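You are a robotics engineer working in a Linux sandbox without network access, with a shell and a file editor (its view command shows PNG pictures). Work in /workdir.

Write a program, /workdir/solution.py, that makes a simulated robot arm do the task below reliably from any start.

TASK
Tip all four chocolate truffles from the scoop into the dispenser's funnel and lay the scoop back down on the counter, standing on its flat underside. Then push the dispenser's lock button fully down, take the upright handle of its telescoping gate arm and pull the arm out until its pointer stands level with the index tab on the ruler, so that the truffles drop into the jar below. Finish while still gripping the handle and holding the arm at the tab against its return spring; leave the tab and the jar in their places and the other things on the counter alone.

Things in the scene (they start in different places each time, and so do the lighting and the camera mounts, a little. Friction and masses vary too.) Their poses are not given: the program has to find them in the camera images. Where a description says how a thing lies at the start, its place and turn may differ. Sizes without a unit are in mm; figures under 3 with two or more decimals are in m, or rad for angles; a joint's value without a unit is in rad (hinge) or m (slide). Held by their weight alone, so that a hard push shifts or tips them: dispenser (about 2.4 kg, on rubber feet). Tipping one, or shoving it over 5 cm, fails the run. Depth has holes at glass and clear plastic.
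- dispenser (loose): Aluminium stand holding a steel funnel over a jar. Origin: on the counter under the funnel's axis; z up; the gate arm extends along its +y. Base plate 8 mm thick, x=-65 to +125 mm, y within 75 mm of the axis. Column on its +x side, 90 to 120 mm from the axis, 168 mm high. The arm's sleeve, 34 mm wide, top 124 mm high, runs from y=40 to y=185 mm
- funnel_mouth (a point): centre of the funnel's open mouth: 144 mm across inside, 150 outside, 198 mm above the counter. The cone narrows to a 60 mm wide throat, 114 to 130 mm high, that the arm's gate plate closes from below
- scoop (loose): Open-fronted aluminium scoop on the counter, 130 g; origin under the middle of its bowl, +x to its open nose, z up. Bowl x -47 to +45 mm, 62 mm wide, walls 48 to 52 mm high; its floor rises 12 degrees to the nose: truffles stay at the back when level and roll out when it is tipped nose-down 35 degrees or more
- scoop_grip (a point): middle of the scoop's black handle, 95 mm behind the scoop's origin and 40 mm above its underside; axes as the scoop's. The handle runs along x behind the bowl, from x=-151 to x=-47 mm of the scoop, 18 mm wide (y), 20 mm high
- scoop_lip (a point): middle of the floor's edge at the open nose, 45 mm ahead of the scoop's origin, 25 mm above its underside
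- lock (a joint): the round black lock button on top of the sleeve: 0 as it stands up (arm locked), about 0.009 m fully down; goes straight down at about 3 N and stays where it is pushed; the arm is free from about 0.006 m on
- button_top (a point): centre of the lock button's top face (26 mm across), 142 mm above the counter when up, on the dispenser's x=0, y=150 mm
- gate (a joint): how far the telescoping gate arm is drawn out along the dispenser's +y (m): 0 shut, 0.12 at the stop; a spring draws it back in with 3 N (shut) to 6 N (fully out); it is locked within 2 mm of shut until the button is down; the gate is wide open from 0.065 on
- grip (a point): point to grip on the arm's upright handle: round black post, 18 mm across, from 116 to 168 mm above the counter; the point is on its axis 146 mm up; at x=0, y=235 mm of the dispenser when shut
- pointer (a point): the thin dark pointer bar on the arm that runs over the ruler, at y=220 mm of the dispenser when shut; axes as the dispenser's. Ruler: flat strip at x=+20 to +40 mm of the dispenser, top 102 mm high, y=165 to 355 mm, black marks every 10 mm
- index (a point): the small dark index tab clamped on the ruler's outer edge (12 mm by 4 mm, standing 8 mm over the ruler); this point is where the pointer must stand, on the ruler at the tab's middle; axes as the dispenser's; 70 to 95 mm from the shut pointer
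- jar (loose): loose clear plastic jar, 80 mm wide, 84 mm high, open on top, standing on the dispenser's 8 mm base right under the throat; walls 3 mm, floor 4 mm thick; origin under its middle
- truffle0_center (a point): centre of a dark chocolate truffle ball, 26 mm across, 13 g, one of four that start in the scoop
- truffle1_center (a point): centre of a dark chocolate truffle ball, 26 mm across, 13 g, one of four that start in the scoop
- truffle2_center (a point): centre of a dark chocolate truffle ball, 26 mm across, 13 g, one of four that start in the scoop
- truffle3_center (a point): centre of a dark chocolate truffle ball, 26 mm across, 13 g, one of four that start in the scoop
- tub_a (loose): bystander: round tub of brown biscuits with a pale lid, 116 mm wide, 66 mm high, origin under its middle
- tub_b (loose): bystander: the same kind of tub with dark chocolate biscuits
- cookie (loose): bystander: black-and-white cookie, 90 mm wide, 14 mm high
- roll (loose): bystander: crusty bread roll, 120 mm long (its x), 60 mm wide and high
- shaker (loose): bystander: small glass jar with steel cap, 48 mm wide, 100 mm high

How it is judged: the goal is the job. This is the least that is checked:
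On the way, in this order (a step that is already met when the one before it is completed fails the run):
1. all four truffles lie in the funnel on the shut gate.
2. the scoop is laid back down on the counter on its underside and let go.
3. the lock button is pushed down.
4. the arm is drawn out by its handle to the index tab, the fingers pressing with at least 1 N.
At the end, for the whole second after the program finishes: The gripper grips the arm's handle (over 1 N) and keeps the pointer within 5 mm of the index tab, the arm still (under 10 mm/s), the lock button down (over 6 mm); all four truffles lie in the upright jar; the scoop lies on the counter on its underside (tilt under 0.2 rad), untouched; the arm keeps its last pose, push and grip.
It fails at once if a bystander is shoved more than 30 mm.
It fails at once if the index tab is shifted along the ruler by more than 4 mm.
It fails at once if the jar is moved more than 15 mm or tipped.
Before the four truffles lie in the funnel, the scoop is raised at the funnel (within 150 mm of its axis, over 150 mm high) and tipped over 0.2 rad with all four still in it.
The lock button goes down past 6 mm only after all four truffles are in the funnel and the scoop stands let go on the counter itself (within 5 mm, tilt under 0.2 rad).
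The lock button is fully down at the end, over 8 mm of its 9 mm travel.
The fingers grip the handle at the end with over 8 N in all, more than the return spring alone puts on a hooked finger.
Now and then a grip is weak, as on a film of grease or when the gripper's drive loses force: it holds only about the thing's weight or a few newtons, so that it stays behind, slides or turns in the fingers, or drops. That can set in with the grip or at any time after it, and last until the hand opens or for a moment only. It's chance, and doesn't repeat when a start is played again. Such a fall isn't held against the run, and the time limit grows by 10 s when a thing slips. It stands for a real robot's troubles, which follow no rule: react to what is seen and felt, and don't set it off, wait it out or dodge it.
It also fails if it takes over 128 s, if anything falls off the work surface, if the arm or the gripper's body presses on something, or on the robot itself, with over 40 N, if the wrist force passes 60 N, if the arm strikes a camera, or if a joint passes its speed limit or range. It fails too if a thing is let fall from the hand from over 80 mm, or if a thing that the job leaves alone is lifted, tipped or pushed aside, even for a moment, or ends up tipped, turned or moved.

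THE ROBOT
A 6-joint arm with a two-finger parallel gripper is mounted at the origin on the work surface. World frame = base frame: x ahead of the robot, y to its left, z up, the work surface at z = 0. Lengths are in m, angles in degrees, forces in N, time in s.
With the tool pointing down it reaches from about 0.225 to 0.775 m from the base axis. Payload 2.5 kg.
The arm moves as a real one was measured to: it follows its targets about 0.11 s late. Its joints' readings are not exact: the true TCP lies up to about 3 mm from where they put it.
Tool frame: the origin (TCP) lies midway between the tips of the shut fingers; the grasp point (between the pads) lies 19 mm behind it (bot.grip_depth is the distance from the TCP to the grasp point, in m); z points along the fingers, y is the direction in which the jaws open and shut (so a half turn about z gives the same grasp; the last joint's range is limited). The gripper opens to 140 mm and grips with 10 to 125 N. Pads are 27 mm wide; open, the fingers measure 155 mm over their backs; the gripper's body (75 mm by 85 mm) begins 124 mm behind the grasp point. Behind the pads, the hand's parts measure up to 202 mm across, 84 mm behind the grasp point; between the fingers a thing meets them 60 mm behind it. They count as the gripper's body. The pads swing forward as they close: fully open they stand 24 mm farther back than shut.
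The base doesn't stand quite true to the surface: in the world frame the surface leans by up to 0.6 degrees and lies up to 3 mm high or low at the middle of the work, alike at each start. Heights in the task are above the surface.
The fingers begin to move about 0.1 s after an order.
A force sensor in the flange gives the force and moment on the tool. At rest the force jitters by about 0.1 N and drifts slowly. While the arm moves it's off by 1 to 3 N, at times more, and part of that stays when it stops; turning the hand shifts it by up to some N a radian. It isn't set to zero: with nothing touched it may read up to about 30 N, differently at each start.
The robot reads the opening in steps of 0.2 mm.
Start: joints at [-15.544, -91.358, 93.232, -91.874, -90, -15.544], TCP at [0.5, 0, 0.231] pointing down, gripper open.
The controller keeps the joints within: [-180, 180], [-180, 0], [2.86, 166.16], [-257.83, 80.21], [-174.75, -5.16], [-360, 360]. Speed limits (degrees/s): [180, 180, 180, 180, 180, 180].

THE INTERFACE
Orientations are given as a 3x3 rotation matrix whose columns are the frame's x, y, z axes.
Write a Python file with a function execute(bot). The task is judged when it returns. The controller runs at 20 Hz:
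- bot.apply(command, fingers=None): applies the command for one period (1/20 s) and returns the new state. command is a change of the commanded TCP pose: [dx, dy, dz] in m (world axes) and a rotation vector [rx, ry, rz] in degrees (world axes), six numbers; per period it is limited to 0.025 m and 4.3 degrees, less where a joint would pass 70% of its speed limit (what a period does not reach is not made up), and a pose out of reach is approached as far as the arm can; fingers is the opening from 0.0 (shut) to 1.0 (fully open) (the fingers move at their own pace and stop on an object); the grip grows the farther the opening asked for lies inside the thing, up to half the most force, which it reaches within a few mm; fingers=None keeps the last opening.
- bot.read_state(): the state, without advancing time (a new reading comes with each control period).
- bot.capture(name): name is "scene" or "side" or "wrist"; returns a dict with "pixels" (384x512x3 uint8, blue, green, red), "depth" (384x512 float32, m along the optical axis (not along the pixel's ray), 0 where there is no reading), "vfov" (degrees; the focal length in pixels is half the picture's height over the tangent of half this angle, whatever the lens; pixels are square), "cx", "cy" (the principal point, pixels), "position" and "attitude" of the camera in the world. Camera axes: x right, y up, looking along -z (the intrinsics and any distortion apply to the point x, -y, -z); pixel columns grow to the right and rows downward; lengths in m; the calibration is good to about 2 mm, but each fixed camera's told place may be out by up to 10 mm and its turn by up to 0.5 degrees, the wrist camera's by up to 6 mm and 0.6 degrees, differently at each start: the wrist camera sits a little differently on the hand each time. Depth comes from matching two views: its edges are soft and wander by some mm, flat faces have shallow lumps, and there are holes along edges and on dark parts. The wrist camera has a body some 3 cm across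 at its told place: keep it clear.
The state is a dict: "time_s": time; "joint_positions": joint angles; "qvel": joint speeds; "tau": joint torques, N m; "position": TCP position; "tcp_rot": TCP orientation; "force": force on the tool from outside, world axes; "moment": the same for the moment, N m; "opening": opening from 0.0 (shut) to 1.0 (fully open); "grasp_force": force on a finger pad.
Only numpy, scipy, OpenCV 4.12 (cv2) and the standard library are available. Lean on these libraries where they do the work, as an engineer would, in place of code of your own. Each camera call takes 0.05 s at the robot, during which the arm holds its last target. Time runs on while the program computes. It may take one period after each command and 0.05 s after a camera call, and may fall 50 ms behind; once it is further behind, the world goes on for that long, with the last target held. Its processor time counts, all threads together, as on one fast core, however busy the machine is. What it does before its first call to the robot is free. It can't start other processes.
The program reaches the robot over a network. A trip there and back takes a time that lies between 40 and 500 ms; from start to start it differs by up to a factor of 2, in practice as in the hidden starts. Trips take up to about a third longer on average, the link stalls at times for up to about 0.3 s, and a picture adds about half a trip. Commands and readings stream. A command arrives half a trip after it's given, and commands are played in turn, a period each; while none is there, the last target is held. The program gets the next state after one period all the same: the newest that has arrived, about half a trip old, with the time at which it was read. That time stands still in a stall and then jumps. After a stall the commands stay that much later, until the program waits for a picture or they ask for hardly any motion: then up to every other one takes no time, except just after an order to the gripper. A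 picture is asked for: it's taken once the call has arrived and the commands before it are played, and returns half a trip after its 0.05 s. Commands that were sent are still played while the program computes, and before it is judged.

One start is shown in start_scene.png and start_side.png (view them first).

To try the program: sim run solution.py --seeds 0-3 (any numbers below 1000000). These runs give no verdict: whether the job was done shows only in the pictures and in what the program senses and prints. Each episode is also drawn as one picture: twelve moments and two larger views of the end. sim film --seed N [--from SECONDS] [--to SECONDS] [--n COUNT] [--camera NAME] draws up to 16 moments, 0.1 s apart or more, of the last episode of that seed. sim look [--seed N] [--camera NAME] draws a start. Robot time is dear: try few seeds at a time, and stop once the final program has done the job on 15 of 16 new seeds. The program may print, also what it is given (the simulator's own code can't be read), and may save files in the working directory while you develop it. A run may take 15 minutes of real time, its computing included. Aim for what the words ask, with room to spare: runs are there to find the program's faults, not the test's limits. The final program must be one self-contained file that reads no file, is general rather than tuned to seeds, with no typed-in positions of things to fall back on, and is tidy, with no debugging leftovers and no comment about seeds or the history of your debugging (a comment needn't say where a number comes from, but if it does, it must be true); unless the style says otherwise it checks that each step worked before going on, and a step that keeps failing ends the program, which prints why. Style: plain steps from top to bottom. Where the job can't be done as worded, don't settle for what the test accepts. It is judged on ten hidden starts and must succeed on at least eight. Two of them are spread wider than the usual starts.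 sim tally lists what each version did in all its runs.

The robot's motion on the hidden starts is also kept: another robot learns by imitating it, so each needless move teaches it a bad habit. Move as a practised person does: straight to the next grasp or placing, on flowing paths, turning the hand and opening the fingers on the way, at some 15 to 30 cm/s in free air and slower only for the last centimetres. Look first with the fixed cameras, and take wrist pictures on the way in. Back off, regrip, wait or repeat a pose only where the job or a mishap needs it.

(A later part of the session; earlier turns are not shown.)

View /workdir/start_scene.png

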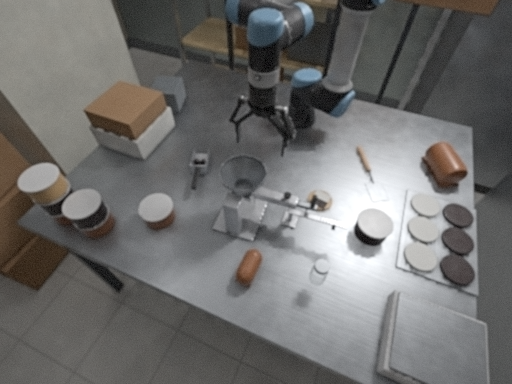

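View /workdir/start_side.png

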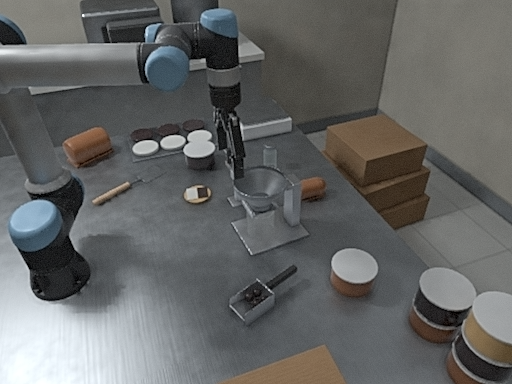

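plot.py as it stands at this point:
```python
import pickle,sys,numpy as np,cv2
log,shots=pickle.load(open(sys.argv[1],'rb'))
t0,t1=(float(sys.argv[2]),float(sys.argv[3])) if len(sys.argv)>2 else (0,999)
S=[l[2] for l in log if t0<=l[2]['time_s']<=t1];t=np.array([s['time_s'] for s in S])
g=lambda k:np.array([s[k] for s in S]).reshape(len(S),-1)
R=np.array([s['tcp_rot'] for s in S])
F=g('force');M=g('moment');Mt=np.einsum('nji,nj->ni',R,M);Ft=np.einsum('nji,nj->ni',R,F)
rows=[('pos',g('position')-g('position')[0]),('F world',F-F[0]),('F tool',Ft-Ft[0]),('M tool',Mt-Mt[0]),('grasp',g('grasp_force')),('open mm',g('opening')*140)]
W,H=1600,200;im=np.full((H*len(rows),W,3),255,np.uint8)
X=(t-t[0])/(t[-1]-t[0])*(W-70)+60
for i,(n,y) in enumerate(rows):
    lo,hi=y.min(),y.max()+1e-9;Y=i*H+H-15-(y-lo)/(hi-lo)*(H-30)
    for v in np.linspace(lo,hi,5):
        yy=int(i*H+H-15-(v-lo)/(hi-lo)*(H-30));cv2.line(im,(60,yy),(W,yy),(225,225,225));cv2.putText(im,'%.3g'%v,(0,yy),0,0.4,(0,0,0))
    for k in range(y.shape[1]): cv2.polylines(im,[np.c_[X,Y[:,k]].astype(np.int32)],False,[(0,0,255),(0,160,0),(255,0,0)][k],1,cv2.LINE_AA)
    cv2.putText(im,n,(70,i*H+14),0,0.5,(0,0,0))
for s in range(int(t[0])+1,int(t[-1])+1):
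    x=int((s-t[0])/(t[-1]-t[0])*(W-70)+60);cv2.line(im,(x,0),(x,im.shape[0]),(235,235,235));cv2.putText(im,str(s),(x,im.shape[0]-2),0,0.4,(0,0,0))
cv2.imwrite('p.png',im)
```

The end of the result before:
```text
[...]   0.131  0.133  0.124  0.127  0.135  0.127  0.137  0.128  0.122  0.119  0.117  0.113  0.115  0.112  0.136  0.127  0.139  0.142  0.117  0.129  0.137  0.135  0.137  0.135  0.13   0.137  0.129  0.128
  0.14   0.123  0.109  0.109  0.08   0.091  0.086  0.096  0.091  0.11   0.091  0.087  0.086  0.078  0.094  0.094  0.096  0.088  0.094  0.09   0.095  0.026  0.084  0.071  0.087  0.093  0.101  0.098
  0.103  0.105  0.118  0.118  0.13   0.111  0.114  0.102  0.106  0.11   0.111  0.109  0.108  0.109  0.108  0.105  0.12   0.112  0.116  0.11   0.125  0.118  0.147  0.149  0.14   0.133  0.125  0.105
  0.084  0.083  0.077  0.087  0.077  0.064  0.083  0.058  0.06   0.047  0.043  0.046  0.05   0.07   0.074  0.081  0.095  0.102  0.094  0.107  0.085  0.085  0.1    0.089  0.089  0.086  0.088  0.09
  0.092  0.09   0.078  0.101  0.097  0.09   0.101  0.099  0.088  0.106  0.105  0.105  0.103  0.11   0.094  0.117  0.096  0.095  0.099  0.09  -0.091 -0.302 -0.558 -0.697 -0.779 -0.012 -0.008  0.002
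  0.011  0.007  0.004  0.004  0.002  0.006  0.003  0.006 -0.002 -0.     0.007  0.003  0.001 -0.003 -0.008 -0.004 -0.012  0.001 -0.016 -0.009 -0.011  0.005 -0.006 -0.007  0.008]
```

```bash
cd /workdir; cat > solution.py <<'E'
"""Tip the truffles into the dispenser, unlock its gate arm and hold the arm at the index tab.

Lengths are in m, angles in degrees, forces in N. The steps are listed in execute() at the end.
"""
import cv2
import numpy as np
from scipy.optimize import least_squares
from scipy.spatial import cKDTree
from scipy.spatial.transform import Rotation, Slerp

DT = 0.05
FAST, CARRY, NEAR = 0.28, 0.22, 0.08      # speeds: empty hand, full scoop, last centimetres
FULL_OPENING = 0.140
AJAR = 0.048                              # opening that takes either handle with room to spare
FIRM = 25.0                               # least pad force of a sound grip
TRIES = 4

RIM_RADIUS, RIM_Z = 0.075, 0.198          # in the dispenser's frame
BUTTON_Y, BUTTON_Z, BUTTON_TRAVEL = 0.150, 0.142, 0.009
HANDLE_Y, HANDLE_TCP_Z, HANDLE_TOP = 0.235, 0.130, 0.168
POINTER_Y = 0.220
SAFE_Z = RIM_Z + 0.027

GRIP = np.array([-0.085, 0.0, 0.021])     # in the scoop's frame: the TCP when it holds the handle
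LIP = np.array([0.045, 0.0, 0.025])
TRUFFLE_RADIUS = 0.013

UP = np.array([0.0, 0.0, 1.0])
DOWN = np.diag([1.0, -1.0, -1.0])


class Failed(Exception):
    """A step cannot be done; the message says why."""


# ---------------------------------------------------------------- geometry

def turn(axis, degrees):
    return Rotation.from_euler(axis, degrees, degrees=True).as_matrix()


def wrapped(degrees):
    return (degrees + 180) % 360 - 180


class Frame:
    """A rigid pose: an origin and a 3x3 matrix of axes."""

    def __init__(self, origin, axes):
        self.origin, self.axes = np.asarray(origin, float), np.asarray(axes, float)

    @property
    def yaw(self):
        return np.degrees(np.arctan2(self.axes[1, 0], self.axes[0, 0]))

    def at(self, x, y, z):
        return self.origin + self.axes @ (x, y, z)

    def local(self, points):
        return (points - self.origin) @ self.axes

    def moved(self, x, y, yaw):
        return Frame(self.at(x, y, 0), self.axes @ turn("z", yaw))

    def shifted(self, offset):
        return Frame(self.origin + offset, self.axes)

    def at_height(self, z):
        return Frame((*self.origin[:2], z), self.axes)

    def toward(self, other, share):
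        spin = Rotation.from_matrix(other.axes @ self.axes.T) ** share
        return Frame(self.origin + share * (other.origin - self.origin), spin.as_matrix() @ self.axes)


def hand_at(frame, x, y, z, yaw=0):
    """The tool pointing down at a point of a thing's frame, its camera on the side given by yaw."""
    return Frame(frame.at(x, y, z), frame.axes @ turn("z", yaw) @ DOWN)


# ---------------------------------------------------------------- shapes: distances of points from them

def off_box(p, x, y, z):
    low, high = np.transpose((x, y, z))
    return np.linalg.norm(p - np.clip(p, low, high), axis=1)


def within(p, x, y, z):
    return p[off_box(p, x, y, z) == 0]


def off_post(p, y, radius, z):
    return np.hypot(np.maximum(np.hypot(p[:, 0], p[:, 1] - y) - radius, 0), p[:, 2] - np.clip(p[:, 2], *z))


def off_funnel(p):
    from_throat = np.c_[np.hypot(p[:, 0], p[:, 1]), p[:, 2]] - (0.030, 0.130)
    wall = np.array([0.042, 0.068])
    along = np.clip(from_throat @ wall / (wall @ wall), 0, 1)
    return np.linalg.norm(from_throat - np.outer(along, wall), axis=1)


def off_stand(p):
    """The parts that show the dispenser's turn: sleeve, ruler, column, button and handle."""
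    return np.minimum.reduce([
        off_box(p, (-0.017, 0.017), (0.040, 0.185), (0.104, 0.124)),
        off_box(p, (0.020, 0.040), (0.165, 0.355), (0.098, 0.102)),
        off_box(p, (0.090, 0.120), (-0.025, 0.025), (0.008, 0.168)),
        off_post(p, BUTTON_Y, 0.013, (0.124, BUTTON_Z)),
        off_post(p, HANDLE_Y, 0.009, (0.116, HANDLE_TOP))])


def off_dispenser(p):
    return np.minimum(off_funnel(p), off_stand(p))


def off_scoop(p):
    """Handle, side walls, back wall, sloping floor and the room that the truffles fill."""
    folded = np.c_[p[:, 0], abs(p[:, 1]), p[:, 2]]
    levelled = p - np.outer((p[:, 0] - LIP[0]) * np.tan(np.radians(12)), UP)
    return np.minimum.reduce([
        off_box(p, (-0.151, -0.047), (-0.009, 0.009), (0.030, 0.050)),
        off_box(folded, (-0.047, 0.045), (0.029, 0.031), (0, 0.050)),
        off_box(p, (-0.047, -0.045), (-0.031, 0.031), (0, 0.050)),
        off_box(levelled, (-0.047, 0.045), (-0.031, 0.031), (0.023, 0.025)),
        off_box(p, (-0.045, 0.005), (-0.027, 0.027), (0, 0.040))])


# ---------------------------------------------------------------- seeing

class View:
    """One depth picture as points in the world."""

    def __init__(self, shot, camera_shift=(0, 0, 0)):
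        depth, axes = shot["depth"], np.asarray(shot["attitude"])
        self.pixels, self.centre = shot["pixels"], np.array([shot["cx"], shot["cy"]])
        self.camera = Frame(shot["position"] + axes @ camera_shift, axes)
        self.focal = depth.shape[0] / 2 / np.tan(np.radians(shot["vfov"]) / 2)
        row, col = np.nonzero(depth)
        rays = np.c_[col - shot["cx"], shot["cy"] - row, np.full(len(row), -self.focal)] / self.focal
        self.points = (rays * depth[row, col, None]) @ axes.T + self.camera.origin

    def counter(self):
        """A frame that lies in the counter's plane as this picture shows it."""
        p = within(self.points[::11], (0.15, 0.85), (-0.6, 0.6), (-0.03, 0.03))
        terms = np.c_[p[:, :2], np.ones(len(p))]
        plane = np.array([0, 0, np.median(p[:, 2])])
        for band in (0.012, 0.006, 0.004, 0.003, 0.003):
            near = abs(p[:, 2] - terms @ plane) < band
            plane = np.linalg.lstsq(terms[near], p[near, 2], rcond=None)[0]
        return Frame((0, 0, plane[2]), Rotation.from_rotvec((plane[1], -plane[0], 0)).as_matrix())

    def project(self, points):
        p = self.camera.local(points)
        return self.centre + self.focal * p[:, :2] * (-1, 1) / p[:, 2:]


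CELL, CELLS, CORNER = 0.004, (210, 350), np.array([0.1, -0.7])    # a map of the counter


def standing_points(views):
    """What stands on the counter, with z as the height above it."""
    p = np.vstack([view.counter().local(view.points) for view in views])
    p = within(p, (0.1, 0.93), (-0.69, 0.69), (0.012, RIM_Z + 0.012))
    return p[np.hypot(p[:, 0], p[:, 1]) > 0.2]


def floor_map(points):
    counts = np.histogram2d(*((points[:, :2] - CORNER) / CELL).T, bins=CELLS, range=[(0, n) for n in CELLS])[0]
    return (counts > 0).astype(np.float32)


def peak(scores):
    """The place on the counter where a map is highest."""
    return CORNER + (np.array(np.unravel_index(np.argmax(scores), CELLS)) + 0.5) * CELL


def thinned(points, most):
    return points[::max(1, len(points) // most)]


def fit(frame, points, shape, noise):
    """Slide and turn a frame until the points near its shape lie on it. Also gives the share that do."""
    local = frame.local(points)
    local = thinned(local[shape(local) < 6 * noise], 500)
    if len(local) < 40:
        return frame, 0.0
    found = least_squares(lambda v: shape((local - (v[0], v[1], 0)) @ turn("z", v[2])), np.zeros(3),
                          loss="cauchy", f_scale=noise, x_scale=(0.01, 0.01, 4), ftol=1e-4, max_nfev=25)
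    return frame.moved(*found.x), np.mean(found.fun < 2 * noise)


def refine(view, guess, shape):
    """A thing's pose from one picture, given roughly where it stands, and how well it fits."""
    counter = view.counter()
    frame = counter.moved(*counter.local(guess.origin)[:2], guess.yaw)
    points = within(counter.local(view.points), (0, 1), (-1, 1), (0.016, RIM_Z + 0.005))
    points = thinned(points, 12000) @ counter.axes.T + counter.origin
    for noise in (0.0045, 0.002):
        frame, share = fit(frame, points, shape, noise)
    return frame, share


def find_dispenser(points):
    """The funnel's rings give the axis, the stand around it gives the turn."""
    radius = np.hypot(*np.mgrid[-24:25, -24:25]) * CELL
    votes = 0
    for height in np.arange(0.150, RIM_Z, 0.010):
        ring = np.interp(height, (0.130, RIM_Z), (0.030, 0.072))
        kernel = 1.0 * (abs(radius - ring) < 0.007) - (abs(radius - ring) > 0.015)
        votes = votes + cv2.filter2D(floor_map(points[abs(points[:, 2] - height) < 0.005]), -1, kernel)
    axis = peak(votes)
    span = np.linalg.norm(points[:, :2] - axis, axis=1)
    near = (span < 0.37) & (points[:, 2] > 0.09)
    stand = thinned(points[near & (span > 0.09)], 400)
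    frame = max((Frame((*axis, 0), turn("z", yaw)) for yaw in range(0, 360, 4)),
                key=lambda f: np.sum(off_stand(f.local(stand)) < 0.012))
    frame, share = fit(frame, points[near], off_dispenser, 0.004)
    if share < 0.5:
        raise Failed("the dispenser is not to be seen")
    return frame


def find_scoop(points, dispenser):
    """Match the scoop's outline, with free counter around it, and fit its shape at the best places."""
    p = points[(points[:, 2] > 0.018) & (points[:, 2] < 0.075)]
    p = p[off_box(dispenser.local(p), (-0.08, 0.135), (-0.075, 0.075), (0, 1)) > 0]
    taken = cv2.morphologyEx(floor_map(p), cv2.MORPH_CLOSE, np.ones((2, 2)))
    grid = np.c_[np.mgrid[-28:29, -28:29].reshape(2, -1).T * CELL, np.zeros(57 * 57)]
    middle_x = -0.053
    matches = []
    for yaw in range(0, 360, 10):
        q = grid @ turn("z", yaw) + (middle_x, 0, 0)
        handle = off_box(q, (-0.151, -0.047), (-0.009, 0.009), (0, 0))
        bowl = off_box(q, (-0.047, 0.045), (-0.031, 0.031), (0, 0))
        around = abs(np.minimum(handle, bowl) - 0.021) < 0.009
        kernel = sum(weight * part / part.sum() for part, weight in ((handle == 0, 0.5), (bowl == 0, 0.5), (around, -1.5)))
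        scores = cv2.filter2D(taken, -1, kernel.reshape(57, 57))
        matches.append((scores.max(), Frame((*peak(scores), 0), turn("z", yaw)).moved(-middle_x, 0, 0)))
    found = []
    for score, guess in sorted(matches, key=lambda match: -match[0]):
        if len(found) < 4 and all(np.linalg.norm(guess.origin - other.origin) > 0.05 for _, other in found):
            frame, share = fit(guess, p, off_scoop, 0.004)
            found.append((score + share, frame))
    score, frame = max(found, key=lambda match: match[0])
    if score < 1.3:
        raise Failed("the scoop is not to be seen standing on the counter")
    return frame


def find_truffles(view, points):
    """Centres of the truffle-sized balls among some of a view's points."""
    if len(points) == 0:
        return []
    rays = points - view.camera.origin
    centres = thinned(points + TRUFFLE_RADIUS * rays / np.linalg.norm(rays, axis=1)[:, None], 2500)
    tree = cKDTree(points)
    outer, inner, core = (tree.query_ball_point(centres, TRUFFLE_RADIUS + margin, return_length=True)
                          for margin in (0.0015, -0.0015, -0.003))
    ball_pixels = np.pi * (TRUFFLE_RADIUS * view.focal / view.camera.local(centres)[:, 2]) ** 2
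    scores = (outer - inner - 3 * core) / ball_pixels
    found = []
    while scores.max() > 0.35:
        found.append(centres[np.argmax(scores)])
        print("  ball", scores.max().round(2))  # DEV
        scores[np.linalg.norm(centres - found[-1], axis=1) < 1.6 * TRUFFLE_RADIUS] = 0
    print("  rest", scores.max().round(2))  # DEV
    return found


def count_in_funnel(view, dispenser):
    p = dispenser.local(view.points)
    inside = np.hypot(p[:, 0], p[:, 1]) < np.interp(p[:, 2], (0.130, RIM_Z), (0.031, 0.069))
    return len(find_truffles(view, view.points[inside & (p[:, 2] > 0.116) & (p[:, 2] < 0.18)]))


def read_ruler(view, dispenser):
    """Where the index tab and the pointer stand along the dispenser's y; None for one that is not seen."""
    p = within(dispenser.local(view.points), (0.01, 0.06), (0.2, 0.36), (0.09, 0.118))
    ruler = within(p, (0.024, 0.036), (0.2, 0.36), (0.09, 0.118))
    if len(ruler) < 100:
        return None, None
    top = np.median(ruler[:, 2])
    clamp = within(p, (0.044, 0.056), (0.275, 0.330), (top - 0.006, top + 0.012))
    fin = clamp[clamp[:, 2] > top + 0.004]
    tab = fin if len(fin) >= 12 else clamp
    pointer = within(ruler, (0.024, 0.035), (0.2, 0.36), (top + 0.003, top + 0.010))
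    print("  ruler", len(clamp), len(fin), len(pointer), np.median(clamp[:, 1]).round(4), np.median(tab[:, 1]).round(4), np.median(pointer[:, 1]).round(4), top.round(4))  # DEV
    return [np.median(part[:, 1]) if len(part) >= 8 else None for part in (tab, pointer)]


# ---------------------------------------------------------------- moving

class Arm:
    """The robot, with the pose last commanded and the readings so far."""

    def __init__(self, bot):
        self.bot = bot
        self.states = [bot.read_state()]
        self.pose = Frame(self.state["position"], self.state["tcp_rot"])
        self.camera_shift = np.zeros(3)

    @property
    def state(self):
        return self.states[-1]

    @property
    def opening(self):
        return self.state["opening"] * FULL_OPENING

    def note(self, state):
        if state["time_s"] > self.state["time_s"]:
            self.states.append(state)

    def step(self, pose, opening=None):
        spin = Rotation.from_matrix(pose.axes @ self.pose.axes.T).as_rotvec(degrees=True)
        fingers = None if opening is None else opening / FULL_OPENING
        self.note(self.bot.apply([*(pose.origin - self.pose.origin), *spin], fingers))
        self.pose = pose

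    def hold(self, seconds, opening=None, until=lambda: False):
        for _ in range(round(seconds / DT)):
            self.step(self.pose, opening)
            if until():
                return True
        return False

    def glide(self, legs, opening=None, blend=0.45, unless=lambda: False):
        """One flowing move through (pose, speed) legs, with rounded corners. False if it was broken off."""
        poses, times = [self.pose], [0.0]
        for pose, speed in legs:
            angle = Rotation.from_matrix(pose.axes @ poses[-1].axes.T).magnitude()
            distance = np.linalg.norm(pose.origin - poses[-1].origin)
            times.append(times[-1] + max(distance / speed, angle / min(1.2, 5 * speed), 1e-3))
            poses.append(pose)
        window = np.hanning(round(blend / DT) + 2)[1:-1]
        t = np.clip(np.arange(2 - len(window), times[-1] / DT + len(window)) * DT, 0, times[-1])
        places = [np.interp(t, times, column) for column in np.transpose([pose.origin for pose in poses])]
        turns = Slerp(times, Rotation.from_matrix([pose.axes @ poses[0].axes.T for pose in poses]))(t).as_rotvec()
        path = np.transpose([np.convolve(column, window / window.sum(), "valid") for column in (*places, *turns.T)])
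        for row in path:
            self.step(Frame(row[:3], Rotation.from_rotvec(row[3:]).as_matrix() @ poses[0].axes), opening)
            if unless():
                return False
        return True

    def pushed(self, limit):
        """A test for the force on the tool having changed by more than the limit from now on."""
        start = self.state["force"]
        return lambda: np.linalg.norm(self.state["force"] - start) > limit

    def holds(self, width):
        return self.state["grasp_force"] > FIRM and abs(self.opening - width) < 0.006

    def close_on(self, width):
        """Shut the fingers; True once they hold a thing of that width firmly."""
        return self.hold(1.5, 0.0, until=lambda: self.holds(width))

    def look(self, camera="wrist"):
        shot = self.bot.capture(camera)
        self.note(self.bot.read_state())
        return View(shot, self.camera_shift) if camera == "wrist" else View(shot)

    def calibrate_camera(self):
        """Correct the wrist camera's told place by where it sees the open pads. Returns that view."""
        shot = self.bot.capture("wrist")
        p = self.pose.local(View(shot).points)
        errors = []
        for side in (1, -1):
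            pad = within(p * (1, side, 1), (-0.03, 0.03), (0.055, 0.085), (-0.070, -0.012))
            middle = pad[pad[:, 2] < -0.035]
            front, face = np.percentile(middle[:, 0], 96), np.percentile(middle[:, 1], 40)
            tip = np.percentile(pad[abs(pad[:, 1] - face) < 0.0006, 2], 99.5)
            errors.append((front - 0.0135, side * (face - FULL_OPENING / 2), tip + 0.029))
        self.camera_shift = -np.transpose(shot["attitude"]) @ self.pose.axes @ np.mean(errors, axis=0)
        print("cal", np.round(errors, 4).tolist())  # DEV
        return View(shot, self.camera_shift)

    def pitch_moment(self, count):
        """The last moments about the jaws' axis, less what speeding up the hand itself takes."""
        states = self.states[-count - 2:]
        t = np.array([s["time_s"] for s in states])
        hand = np.array([s["position"] - 0.12 * s["tcp_rot"][:, 2] for s in states])
        speed = np.diff(hand, axis=0) / np.diff(t)[:, None]
        acceleration = np.diff(speed, axis=0) / ((t[2:] - t[:-2]) / 2)[:, None]
        return np.array([s["moment"] @ s["tcp_rot"][:, 1] + 0.28 * (a + 9.81 * UP) @ s["tcp_rot"][:, 0]
                         for s, a in zip(states[1:-1], acceleration)])


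def clearance(pose, dispenser, with_scoop):
    """The gap, seen from above, between the hand (and the scoop in it) and the funnel and column."""
    centres = pose.local(np.array([dispenser.origin, dispenser.at(0.105, 0, 0)])) * (1, 1, 0)
    gaps = off_box(centres, (-0.038, 0.038), (-0.075, 0.075), (0, 0))
    if with_scoop:
        gaps = np.minimum(gaps, off_box(centres, (GRIP[0] - LIP[0], 0.07), (-0.031, 0.031), (0, 0)))
    return np.min(gaps - (RIM_RADIUS, 0.030))


def aside(pose, dispenser, with_scoop):
    """The pose, moved away from the dispenser just as far as it takes to rise past it."""
    away = (pose.origin - dispenser.origin) * (1, 1, 0)
    while clearance(pose, dispenser, with_scoop) < 0.022:
        pose = pose.shifted(0.004 * away / np.linalg.norm(away))
    return pose


def crest(low, high, dispenser, with_scoop):
    """Where a path from a low pose to a high one must have gained its height to pass over the funnel."""
    pose = low
    for share in np.linspace(0, 1, 25):
        if clearance(low.toward(high, share), dispenser, with_scoop) < 0.022:
            break
        pose = low.toward(high, share)
    return pose.at_height(high.origin[2])


# ---------------------------------------------------------------- the steps

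def survey(arm):
    points = standing_points([arm.look("scene"), arm.look("side")])
    dispenser = find_dispenser(points)
    scoop = find_scoop(points, dispenser)
    closer, share = refine(arm.calibrate_camera(), dispenser, off_funnel)
    print("survey", dispenser.origin.round(4), round(dispenser.yaw, 1), closer.origin.round(4), share, scoop.origin.round(4), round(scoop.yaw, 1))  # DEV
    if share > 0.6:
        dispenser = Frame(closer.origin, dispenser.axes)
    return dispenser, scoop


def pour_pose(dispenser, heading, tilt, short, height):
    """The hand that holds the scoop tipped nose-down, its lip some way short of the funnel's axis."""
    level = Frame(dispenser.at(0, 0, height), turn("z", heading))
    return hand_at(Frame(level.at(-short, 0, 0), level.axes @ turn("y", tilt)), *(GRIP - LIP), 180)


def pour_heading(dispenser, scoop):
    """Turn the nose part of the way to the funnel, and further if the hand would be far out."""
    dx, dy, _ = dispenser.origin - scoop.at(*GRIP)
    swing = wrapped(np.degrees(np.arctan2(dy, dx)) - scoop.yaw)
    for share in np.arange(0.5, 1.5, 0.1):
        heading = scoop.yaw + share * swing
        if np.linalg.norm(pour_pose(dispenser, heading, 0, 0.04, 0).origin[:2]) < 0.71:
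            break
    return heading


def execute(bot):
    arm = Arm(bot)
    dispenser, scoop = survey(arm)

    hover = aside(hand_at(scoop, GRIP[0] + 0.03, 0, 0.14, 180), dispenser, False)
    arm.glide([(crest(hover, arm.pose, dispenser, False), FAST), (hover, FAST)], opening=AJAR)
    scoop, share = refine(arm.look(), scoop, off_scoop)
    grip = hand_at(scoop, *GRIP, 180)
    lane = aside(grip.shifted(0.07 * UP), dispenser, True)
    print("scoop", scoop.origin.round(4), round(scoop.yaw, 1), share, "lane", (lane.origin - grip.origin).round(3))
    arm.glide([(lane, FAST), (grip.shifted(0.03 * UP), CARRY), (grip, NEAR)])
    empty = np.median(arm.pitch_moment(8))
    print("closed", arm.close_on(0.018), arm.opening, arm.state["grasp_force"])

    def slipped():
        s = arm.states[-5:]
        upright = all(a["tcp_rot"][2, 2] < -0.998 and a["position"][2] > grip.origin[2] + 0.004 for a in s)
        return not arm.holds(0.018) or (upright and np.all(arm.pitch_moment(3) - empty < 0.045))

    def mishap(where):
        print("SLIP", where, arm.state["time_s"], arm.state["position"], arm.opening, arm.state["grasp_force"], arm.pitch_moment(8) - empty)
        arm.hold(1.0)
        arm.look(); arm.look("side"); arm.look("scene")
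        arm.hold(1.0)

    heading = pour_heading(dispenser, scoop)
    over = pour_pose(dispenser, heading, 0, 0.040, 0.250)
    top = crest(lane, over, dispenser, True)
    if not arm.glide([(grip.shifted(0.018 * UP), 0.04), (lane, 0.16), (top, CARRY), (over, CARRY),
                      (pour_pose(dispenser, heading, 25, 0.027, 0.222), 0.14),
                      (pour_pose(dispenser, heading, 50, 0.022, 0.206), 0.12)], unless=slipped):
        return mishap("carry")
    arm.hold(0.2)
    arm.look()
    if not arm.glide([(pour_pose(dispenser, heading, 25, 0.037, 0.230), CARRY), (over, CARRY), (top, FAST), (lane, FAST),
                      (grip.shifted(0.02 * UP), CARRY), (grip.shifted(0.001 * UP), 0.06)], unless=slipped):
        return mishap("return")
    arm.hold(0.25, AJAR)

    hover = hand_at(dispenser, -0.01, BUTTON_Y - 0.02, SAFE_Z)
    top = crest(lane, hover, dispenser, False)
    arm.glide([(grip.shifted(0.035 * UP), CARRY), (lane, FAST), (top, FAST), (hover, FAST)])
    view = arm.look()
    dispenser, share = refine(view, dispenser, off_dispenser)
    print("disp", dispenser.origin.round(4), round(dispenser.yaw, 2), share, "truffles", count_in_funnel(view, dispenser))
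    tab, pointer = read_ruler(view, dispenser)
    print("scoop again", refine(arm.look("side"), scoop, off_scoop)[1])

    def over_button(z):
        return hand_at(dispenser, 0, BUTTON_Y, z)

    free = arm.state["force"]
    z = BUTTON_Z - BUTTON_TRAVEL + 0.0005
    arm.glide([(over_button(BUTTON_Z + 0.025), CARRY), (over_button(BUTTON_Z + 0.004), NEAR), (over_button(z), 0.03)], opening=0.0)
    while (arm.state["force"] - free)[2] < 7 and z > BUTTON_Z - BUTTON_TRAVEL - 0.006:
        z -= 0.003 * DT
        arm.step(over_button(z))
    print("pressed", round(z, 4), dispenser.local(arm.state["position"]).round(4), (arm.state["force"] - free).round(1))

    def at_handle(out, z=HANDLE_TCP_Z):
        return hand_at(dispenser, 0, HANDLE_Y + out, z)

    arm.glide([(over_button(0.15), 0.15), (hand_at(dispenser, 0, BUTTON_Y + 0.025, 0.19), CARRY), (at_handle(0.002, 0.19), CARRY),
               (at_handle(0.002, 0.155), 0.15), (at_handle(0.002), NEAR)], opening=AJAR)
    print("closed", arm.close_on(0.018), arm.opening, arm.state["grasp_force"])
    arm.glide([(at_handle(tab - POINTER_Y - 0.015), 0.12), (at_handle(tab - POINTER_Y), 0.06)])
    arm.hold(0.15)
    tab, pointer = read_ruler(arm.look(), dispenser)
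    print("END", round(tab - pointer, 4), arm.opening, arm.state["grasp_force"])
    arm.look("side")
E
cat solution.py rec.txt > dev.py; mkdir -p old; mv rec/* old/; sim run dev.py --seeds 2-9
```

```text
seed 2: ran (24.41 s, 0.42 s of it while the program computed)
  peaks (forces smoothed over 0.04 s; joint_speed as a share of its limit): {'wrist_N': 10.91, 'joint_speed': 0.53}
  printed:
    cal [[-0.0054, 0.0013, 0.0016], [-0.0046, 0.0011, 0.0038]]
    survey [ 0.5471 -0.0328  0.    ] -2.8 [ 0.5466 -0.0426  0.0044] 0.6634241245136187 [ 0.5204 -0.1981  0.    ] -178.7
    scoop [ 0.5158 -0.2072  0.0027] -179.0 0.9625 lane [ 0.003 -0.008  0.07 ]
    closed True 0.015438 63.3565092086792
      ball 1.06
      ball 0.85
      ball 0.78
      ball 0.76
      ball 0.43
      ball 0.41
      ball 0.39
      ball 0.37
      rest 0.11
    disp [ 0.546  -0.0431  0.0049] -3.15 0.8047808764940239 truffles 8
      ruler 141 41 48 0.2961 0.2966 0.2219 0.1023
    scoop again 0.9045871559633027
    pressed 0.1285 [0.0002 0.1502 0.13  ] [-1.1  1.7  7.2]
    closed True 0.015106 60.79815569333732
      ruler 247 84 79 0.2998 0.2992 0.295 0.1034
    END 0.0042 0.015106 61.52213333174586
    REC rec/214283_1108219.pkl
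seed 3: ran (25.09 s, 0.47 s of it while the program computed)
  peaks (forces smoothed over 0.04 s; joint_speed as a share of its limit): {'wrist_N': 13.08, 'joint_speed': 0.51}
  printed:
    cal [[-0.0003, 0.0004, -0.0007], [-0.0006, 0.0002, -0.0015]]
    survey [ 0.4675 -0.1487  0.    ] 7.4 [ 0.4658 -0.1493  0.002 ] 0.7705223880597015 [ 0.4666 -0.3032  0.    ] -179.6
    scoop [ 0.4645 -0.3031  0.0015] -179.8 0.9776951672862454 lane [ 0.004 -0.007  0.07 ]
    closed True 0.015438 63.39368462562561
      ball 1.14
      ball 1.0
      ball 0.86
      ball 0.75
      ball 0.54
      ball 0.43
      ball 0.36
      rest 0.34
    disp [ 0.4635 -0.1511  0.002 ] 8.41 0.7801980198019802 truffles 7
      ruler 150 44 52 0.3069 0.3079 0.2212 0.1025
    scoop again 0.9340974212034384
    pressed 0.129 [0.0002 0.15   0.1305] [-3.1  1.9  7.3]
    closed True 0.015106 60.79111449304037
      ruler 257 112 102 0.3112 0.3105 0.307 0.102
    END 0.0035 0.015106 60.87194880237803
    REC rec/214288_1108740.pkl
seed 4: ran (24.56 s, 0.39 s of it while the program computed)
  peaks (forces smoothed over 0.04 s; joint_speed as a share of its limit): {'wrist_N': 12.06, 'joint_speed': 0.48}
  printed:
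    cal [[0.0013, 0.0001, 0.0043], [0.0003, 0.0004, 0.0046]]
    survey [0.4896 0.0119 0.    ] -4.1 [0.4931 0.0144 0.0039] 0.6561264822134387 [ 0.4873 -0.1733  0.    ] 178.4
    scoop [ 0.4929 -0.1704  0.0023] 178.0 0.9871323529411765 lane [0.   0.   0.07]
    closed True 0.015438 63.42134714126587
      ball 1.07
      ball 1.02
      ball 0.88
      ball 0.86
      ball 0.43
      ball 0.39
      ball 0.37
      rest 0.24
    disp [0.496  0.0147 0.0038] -2.92 0.7784313725490196 truffles 7
      ruler 133 30 50 0.3091 0.3099 0.2187 0.1021
    scoop again 0.9048507462686567
    pressed 0.1287 [0.0002 0.1502 0.1303] [-1.7  1.3  7.3]
    closed True 0.015106 60.81009153043851
      ruler 237 99 83 0.3137 0.313 0.3091 0.1016
    END 0.0039 0.015106 60.89184183860198
    REC rec/214281_1105874.pkl
seed 5: ran (23.77 s, 0.4 s of it while the program computed)
  peaks (forces smoothed over 0.04 s; joint_speed as a share of its limit): {'wrist_N': 11.87, 'joint_speed': 0.49}
  printed:
    cal [[0.0033, 0.0019, 0.004], [0.004, 0.0016, 0.0041]]
    survey [0.4921 0.0086 0.    ] 0.1 [0.4914 0.0118 0.004 ] 0.6932038834951456 [ 0.4875 -0.1597  0.    ] -176.3
    scoop [ 0.4892 -0.1585  0.0027] -177.1 0.9834162520729685 lane [0.   0.   0.07]
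    closed True 0.015438 63.361759185791016
      ball 1.09
      ball 0.98
      ball 0.92
      ball 0.82
      ball 0.45
      ball 0.4
      ball 0.39
      rest 0.21
    disp [0.4932 0.0107 0.0043] 1.33 0.804 truffles 7
      ruler 151 43 57 0.2912 0.2922 0.2202 0.1025
    scoop again 0.9077757685352622
    pressed 0.1287 [0.0002 0.1502 0.1301] [-2.6  0.9  7.1]
    closed True 0.015106 60.815475694835186
      ruler 218 79 81 0.2945 0.2938 0.2911 0.1028
    END 0.0027 0.015106 61.12951416056603
    REC rec/214280_1098426.pkl
seed 6: ran (25.21 s, 0.43 s of it while the program computed)
  peaks (forces smoothed over 0.04 s; joint_speed as a share of its limit): {'wrist_N': 12.23, 'joint_speed': 0.43}
  printed:
    cal [[-0.0011, 0.0023, -0.0015], [-0.0017, 0.0017, -0.0022]]
    survey [ 0.595  -0.1335  0.    ] 2.8 [ 0.5911 -0.1343  0.0022] 0.8563218390804598 [ 0.4426 -0.3125  0.    ] 162.1
    scoop [ 0.4384 -0.317   0.0012] 162.8 0.9634615384615385 lane [0.   0.   0.07]
    closed True 0.015438 63.39276909828186
      ball 1.03
      ball 0.98
      ball 0.9
      ball 0.81
      ball 0.46
      ball 0.42
      ball 0.35
      rest 0.32
    disp [ 0.5907 -0.1363  0.0024] 3.56 0.8132295719844358 truffles 7
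      ruler 139 51 53 0.3066 0.3071 0.2216 0.1028
    scoop again 0.9138166894664843
    pressed 0.1291 [0.0002 0.1501 0.131 ] [-1.7  0.8  7. ]
    closed True 0.015106 60.800386243499815
      ruler 211 93 85 0.3087 0.3086 0.306 0.1029
    END 0.0026 0.015106 61.14240441005677
    REC rec/214330_1092766.pkl
seed 7: ran (25.52 s, 0.47 s of it while the program computed)
  peaks (forces smoothed over 0.04 s; joint_speed as a share of its limit): {'wrist_N': 11.66, 'joint_speed': 0.35}
  printed:
    cal [[-0.0006, -0.0013, -0.001], [-0.0016, -0.0014, 0.0003]]
    survey [0.5874 0.0043 0.    ] -1.0 [ 0.5944 -0.0024  0.003 ] 0.7071713147410359 [ 0.4468 -0.3035  0.    ] 156.1
    scoop [ 0.4518 -0.3114  0.0011] 155.2 0.9649122807017544 lane [0.   0.   0.07]
    closed True 0.015438 63.387043476104736
      ball 1.13
      ball 1.04
      ball 0.95
      ball 0.79
      ball 0.5
      ball 0.4
      ball 0.39
      ball 0.37
      rest 0.25
    disp [ 0.5954 -0.0042  0.004 ] 0.43 0.8026565464895635 truffles 8
      ruler 119 34 63 0.3095 0.3106 0.2211 0.1025
    scoop again 0.9118086696562033
    pressed 0.1293 [0.0002 0.1502 0.131 ] [-1.7  1.2  7.4]
    closed True 0.015271999999999999 60.8223588578403
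      ruler 253 94 83 0.3134 0.3127 0.3094 0.1032
    END 0.0033 0.015271999999999999 61.384622225778
    REC rec/214330_1083441.pkl
seed 8: ran (24.38 s, 0.4 s of it while the program computed)
  peaks (forces smoothed over 0.04 s; joint_speed as a share of its limit): {'wrist_N': 13.2, 'joint_speed': 0.47}
  printed:
    cal [[-0.0027, -0.0014, 0.0009], [-0.002, -0.0019, 0.0021]]
    survey [ 0.4514 -0.0621  0.    ] 10.6 [ 0.4463 -0.054   0.0041] 0.7737642585551331 [ 0.4941 -0.2457  0.    ] 166.0
    scoop [ 0.4948 -0.2349  0.0027] 165.1 0.9757009345794393 lane [0.   0.   0.07]
    closed True 0.016101999999999998 44.23267900943756
      ball 1.14
      ball 1.03
      ball 0.93
      ball 0.89
      ball 0.42
      ball 0.4
      rest 0.32
    disp [ 0.4486 -0.0545  0.0046] 12.52 0.7824427480916031 truffles 6
      ruler 138 42 52 0.2915 0.2921 0.2204 0.1027
    scoop again 0.8986710963455149
    pressed 0.1285 [0.0002 0.1501 0.13  ] [-1.6  1.6  7.4]
    closed True 0.015936 40.41739781616343
      ruler 182 87 65 0.2954 0.2948 0.2913 0.104
    END 0.0034 0.015106 61.44067753166155
    REC rec/214334_1125871.pkl
seed 9: ran (23.63 s, 0.42 s of it while the program computed)
  peaks (forces smoothed over 0.04 s; joint_speed as a share of its limit): {'wrist_N': 10.76, 'joint_speed': 0.51}
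  printed:
    cal [[0.0002, 0.0024, -0.0019], [-0.0001, 0.0029, -0.001]]
    survey [ 0.5182 -0.008   0.    ] 11.7 [ 0.525  -0.0186  0.0045] 0.6622641509433962 [ 0.5349 -0.2345  0.    ] 179.6
    scoop [ 0.5417 -0.2442  0.0021] 179.6 0.97678916827853 lane [0.   0.   0.07]
    closed True 0.016101999999999998 44.3568080663681
      ball 1.01
      ball 0.89
      ball 0.88
      ball 0.78
      ball 0.47
      ball 0.39
      ball 0.37
      rest 0.2
    disp [ 0.5261 -0.0175  0.0048] 12.66 0.806640625 truffles 7
      ruler 158 40 54 0.2894 0.2904 0.2201 0.102
    scoop again 0.9052453468697124
    pressed 0.1287 [1.000e-04 1.501e-01 1.300e-01] [-2.7  1.7  7.4]
    closed True 0.015936 39.86318299721461
      ruler 261 97 87 0.2932 0.2925 0.2897 0.1021
    END 0.0028 0.015106 61.04978902149014
    REC rec/214338_1095323.pkl
seed 2 drawn, picture: /workdir/pics/film_18_2.png
seed 3 drawn, picture: /workdir/pics/film_18_3.png
seed 4 drawn, picture: /workdir/pics/film_18_4.png
seed 5 drawn, picture: /workdir/pics/film_18_5.png
seed 6 drawn, picture: /workdir/pics/film_18_6.png
seed 7 drawn, picture: /workdir/pics/film_18_7.png
seed 8 drawn, picture: /workdir/pics/film_18_8.png
seed 9 drawn, picture: /workdir/pics/film_18_9.png
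8 run
```

```bash
cd /workdir; cat > t5.py <<'E'
from solution import *
import pickle,glob,io,contextlib
class B:
    def __init__(s,shots):s.shots=shots
    def read_state(s):return s.shots[2][2]
    def capture(s,n):return s.shots[{'scene':0,'side':1,'wrist':2}[n]][1]
rows=[]
for f in sorted(glob.glob('rec/*')):
    log,shots=pickle.load(open(f,'rb'))
    arm=Arm(B(shots))
    with contextlib.redirect_stdout(io.StringIO()): D,S=survey(arm)
    row=[]
    for i in (5,7):
        c=shots[i][1];v=View(c,arm.camera_shift)
        if i==5: D=refine(v,D,off_dispenser)[0]
        X,Y=np.mgrid[0.065:0.0:-0.0003,0.37:0.13:-0.0003]
        P=np.stack([X,Y,X*0+0.102],-1)@D.axes.T+D.origin
        uv=v.project(P.reshape(-1,3)).reshape(*X.shape,2).astype('f')
        row.append(cv2.remap(v.pixels,uv,None,cv2.INTER_LINEAR))
        print(f,i,shots[i][2]['qvel'].round(1))
    rows.append(np.vstack(row))
cv2.imwrite('m.png',np.vstack([np.hstack(rows[i:i+2]) for i in (0,2,4)]))
E
python3 t5.py; python3 plot.py rec/214283_1108219.pkl 14 25
```

View /workdir/m.png

View /workdir/p.png

```text
rec/214280_1098426.pkl 5 [ 0.2  0.1  0.  -0.  -0.   0.3]
rec/214280_1098426.pkl 7 [-0.1 -0.  -0.  -0.   0.  -0. ]
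rec/214281_1105874.pkl 5 [ 0.2  0.   0.  -0.  -0.   0.3]
rec/214281_1105874.pkl 7 [-0. -0.  0. -0. -0. -0.]
rec/214283_1108219.pkl 5 [ 0.1  0.   0.  -0.   0.   0.3]
rec/214283_1108219.pkl 7 [ 0.  0.  0. -0.  0. -0.]
rec/214288_1108740.pkl 5 [ 0.2 -0.   0.1  0.1 -0.   0.2]
rec/214288_1108740.pkl 7 [-0.   0.   0.1 -0.1  0.1  0. ]
rec/214330_1083441.pkl 5 [ 0.1  0.1 -0.1  0.1  0.1  0.1]
rec/214330_1083441.pkl 7 [ 0.  0.  0.  0. -0.  0.]
rec/214330_1092766.pkl 5 [ 0.   0.1 -0.  -0.   0.   0.1]
rec/214330_1092766.pkl 7 [ 0. -0.  0.  0.  0. -0.]
rec/214334_1125871.pkl 5 [ 0.1  0.   0.   0.  -0.   0.1]
rec/214334_1125871.pkl 7 [-0.   0.  -0.  -0.   0.1  0. ]
rec/214338_1095323.pkl 5 [ 0.3 -0.  -0.   0.1 -0.1  0.3]
rec/214338_1095323.pkl 7 [ 0.   0.1 -0.  -0.   0.  -0. ]
```

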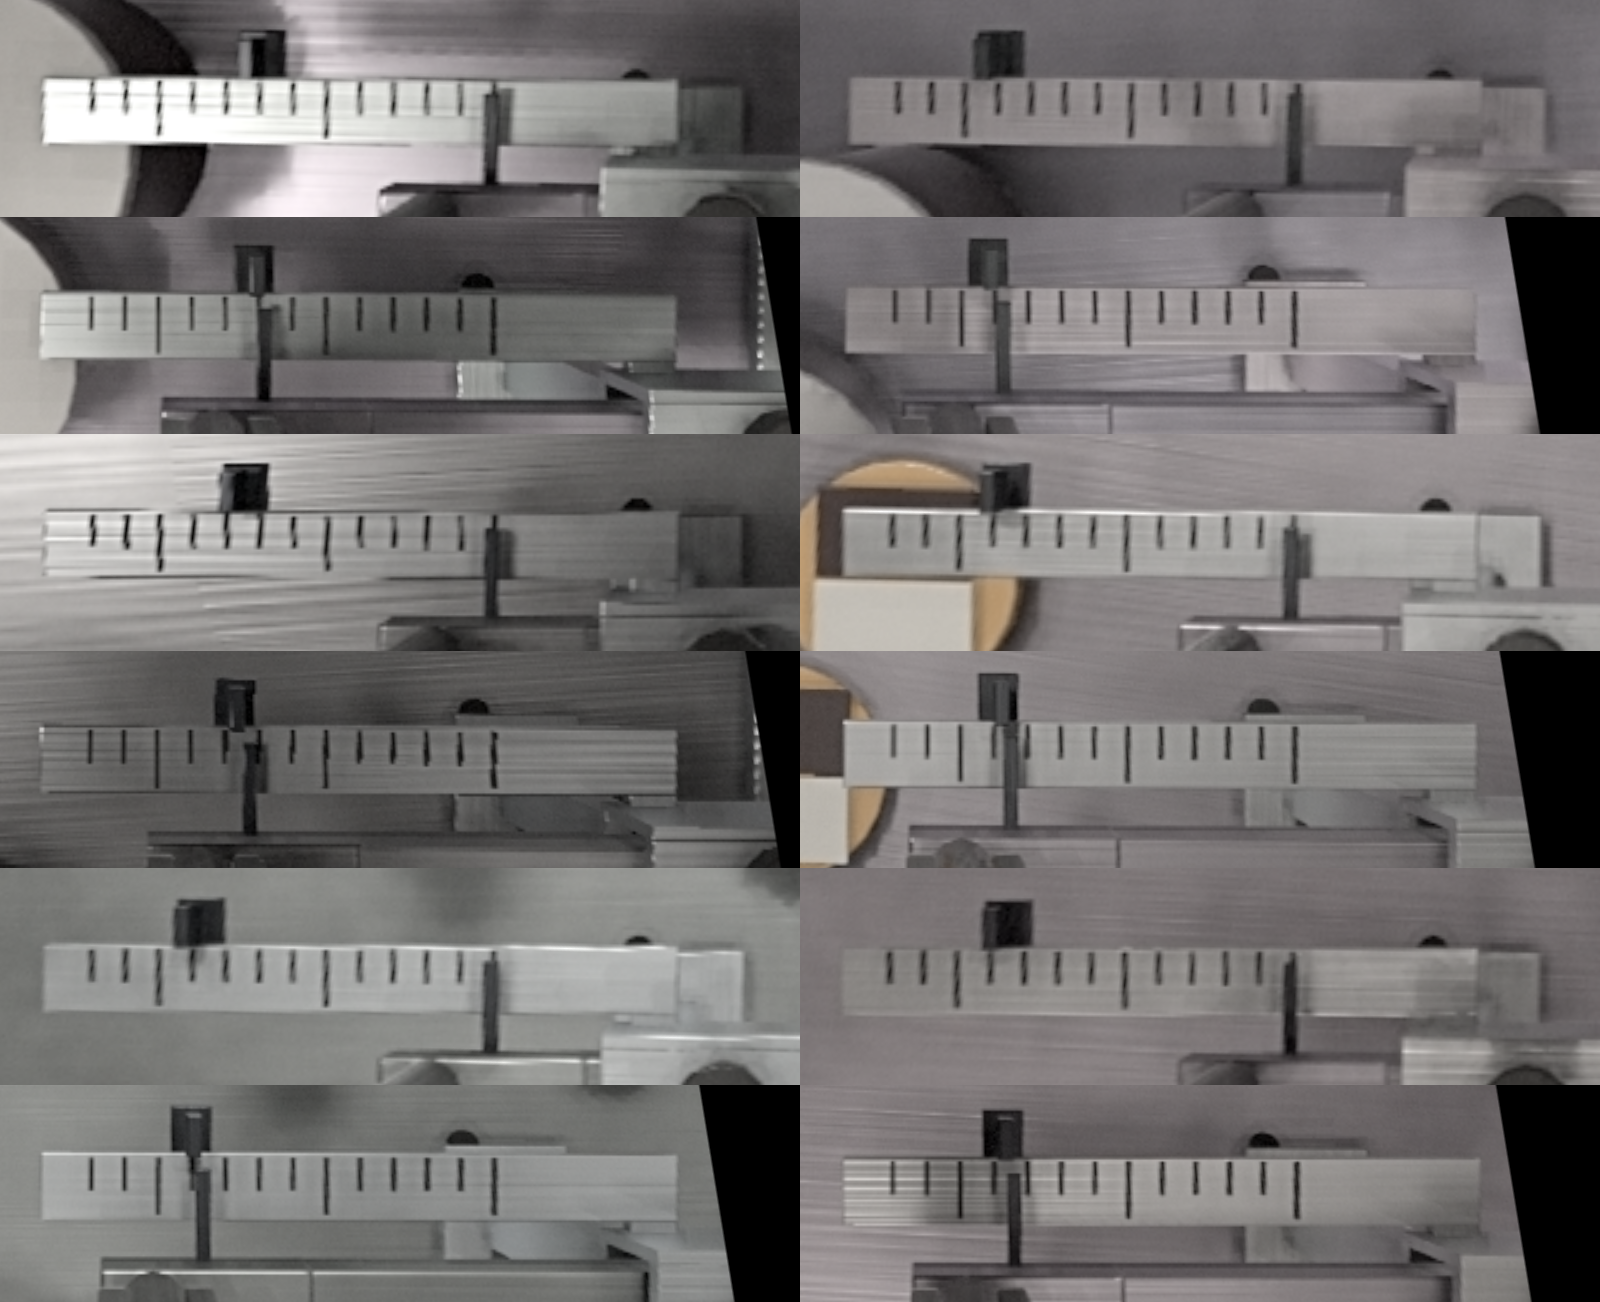

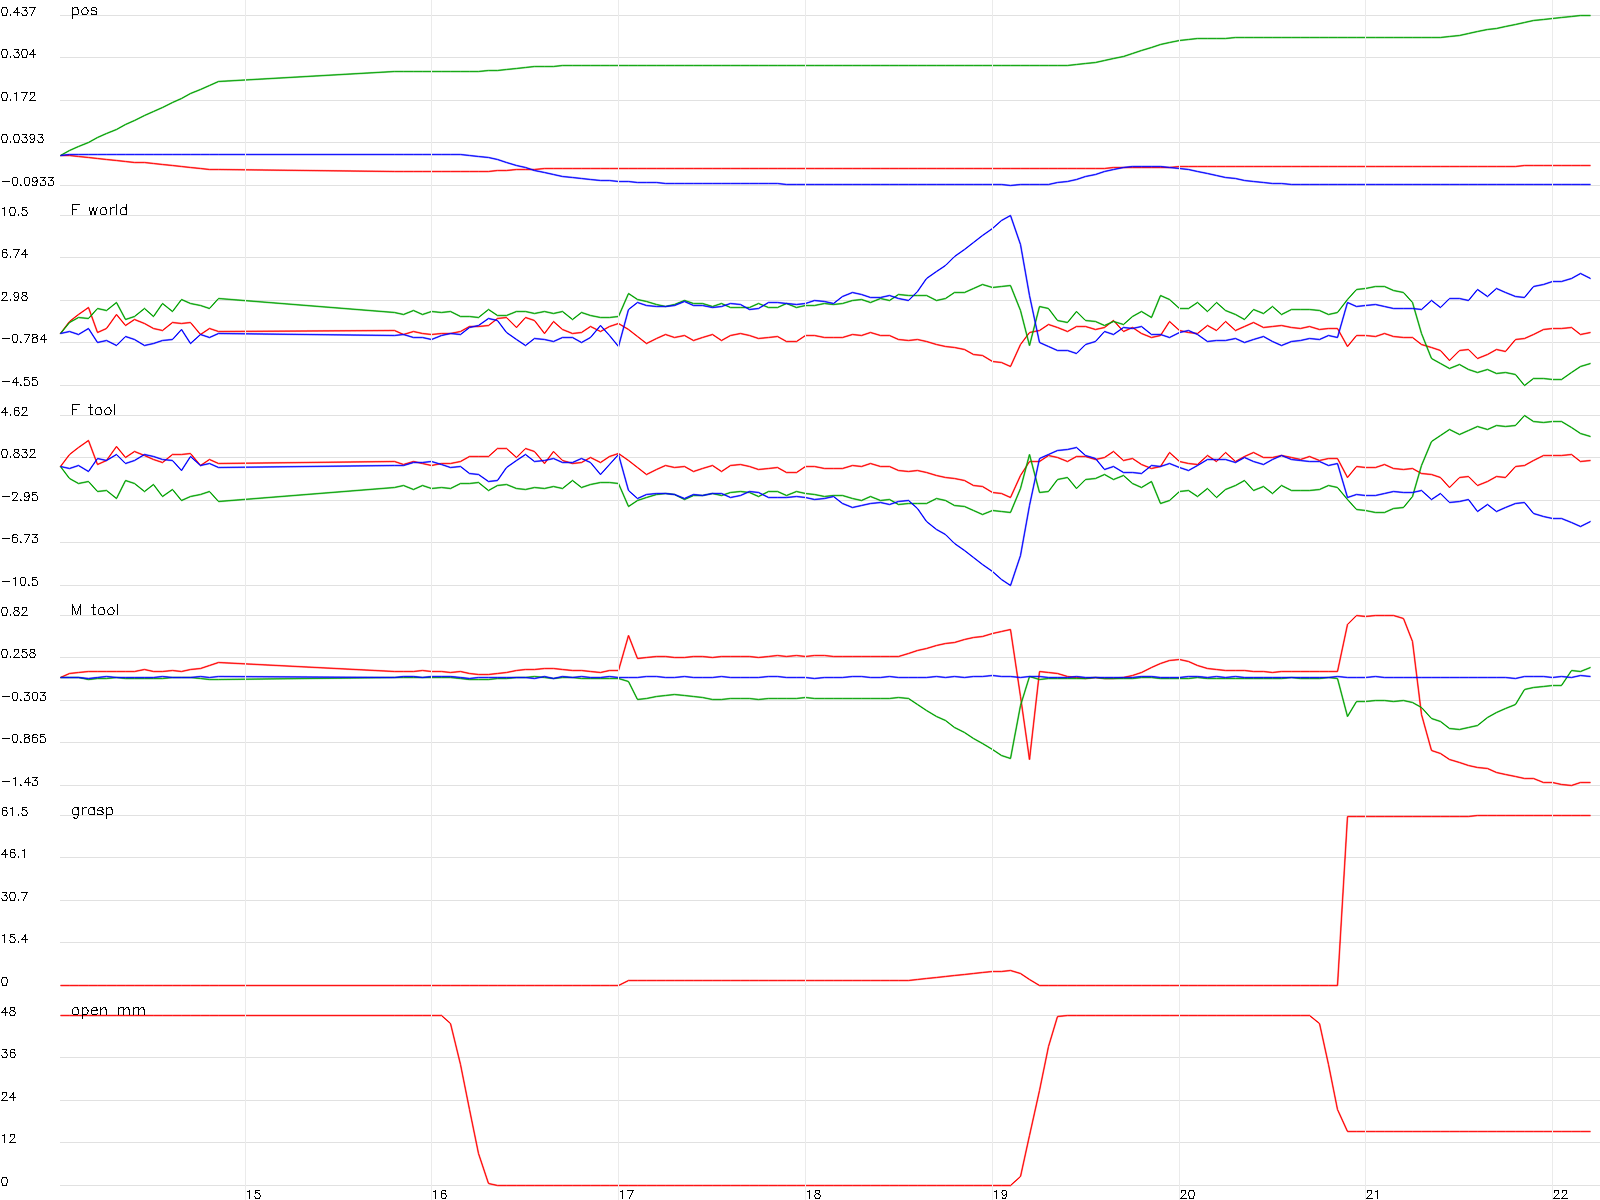

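```bash
cd /workdir; cat > t6.py <<'E'
from solution import *
import pickle,glob,io,contextlib
np.set_printoptions(precision=4,suppress=True,linewidth=200)
exec(open('t5.py').read().split('rows=[]')[0].split('contextlib\n')[1])
for f in sorted(glob.glob('rec/*')):
    log,shots=pickle.load(open(f,'rb'))
    arm=Arm(B(shots))
    with contextlib.redirect_stdout(io.StringIO()): D,S=survey(arm)
    v=View(shots[2][1],arm.camera_shift);F=refine(v,D,off_funnel)[0];p=F.local(v.points);p=p[np.hypot(p[:,0],p[:,1])<0.078]
    print([float(np.median(np.hypot(*p[abs(p[:,2]-z)<0.001][:,:2].T)).round(4)) for z in (.12,.13,.14,.15,.16,.17,.18,.19,.196)], np.percentile(p[p[:,2]<.21,2],99).round(4))
    v=View(shots[5][1],arm.camera_shift);D=refine(v,D,off_dispenser)[0];p=D.local(v.points)
    b=within(p,(-.02,.02),(.13,.17),(.139,.146));h=within(p,(-.02,.02),(.215,.255),(.165,.172))
    r=within(p,(.01,.05),(.32,.37),(.099,.106));s=within(p,(-.03,.03),(.09,.12),(.121,.127))
    print('   button',np.median(b,0),'handle',np.median(h,0),'ruler',np.median(r[:,0]).round(4),np.percentile(r[:,1],99).round(4),'sleeve',np.median(s,0)[[0,2]])
E
python3 t6.py
```

```text
[0.0293, 0.0301, 0.0362, 0.0437, 0.0512, 0.0588, 0.0662, 0.0717, 0.0725] 0.1979
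   button [0.0017 0.1513 0.1421] handle [0.0024 0.2353 0.1679] ruler 0.032 0.3562 sleeve [0.0016 0.1243]
[0.0293, 0.0303, 0.0363, 0.044, 0.0515, 0.0589, 0.0663, 0.0714, 0.0721] 0.1972
   button [0.0018 0.1504 0.1418] handle [0.0025 0.2346 0.1675] ruler 0.0321 0.3546 sleeve [0.0015 0.1238]
[0.0292, 0.03, 0.0364, 0.0439, 0.0511, 0.0587, 0.0661, 0.0717, 0.0726] 0.198
   button [0.0021 0.1533 0.1422] handle [0.0033 0.2351 0.1681] ruler 0.0329 0.3556 sleeve [0.0027 0.1243]
[0.0321, 0.0306, 0.0361, 0.0437, 0.0511, 0.0584, 0.0666, 0.0728, 0.0731] 0.1982
   button [0.002  0.1513 0.1422] handle [0.0026 0.2351 0.1681] ruler 0.0324 0.3568 sleeve [0.0021 0.1243]
[0.0302, 0.0307, 0.0362, 0.0438, 0.0511, 0.0588, 0.0662, 0.0721, 0.0725] 0.1982
   button [0.0021 0.1513 0.1423] handle [0.0028 0.2354 0.1682] ruler 0.0322 0.3557 sleeve [0.0018 0.1243]
[0.0303, 0.0308, 0.0363, 0.0438, 0.0512, 0.0586, 0.0656, 0.0719, 0.0731] 0.1988
   button [0.002  0.1514 0.1427] handle [0.0021 0.2356 0.1688] ruler 0.0316 0.3562 sleeve [0.0018 0.1247]
[0.0285, 0.0295, 0.0357, 0.0431, 0.0506, 0.058, 0.0652, 0.0708, 0.0724] 0.1985
   button [0.0019 0.1513 0.1423] handle [0.0019 0.2343 0.1684] ruler 0.031 0.3551 sleeve [0.0018 0.1244]
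[0.0295, 0.03, 0.0367, 0.0442, 0.0516, 0.0591, 0.0665, 0.0714, 0.0721] 0.1973
   button [0.002  0.1499 0.1415] handle [0.0023 0.2339 0.1674] ruler 0.0316 0.3541 sleeve [0.0025 0.1237]
```

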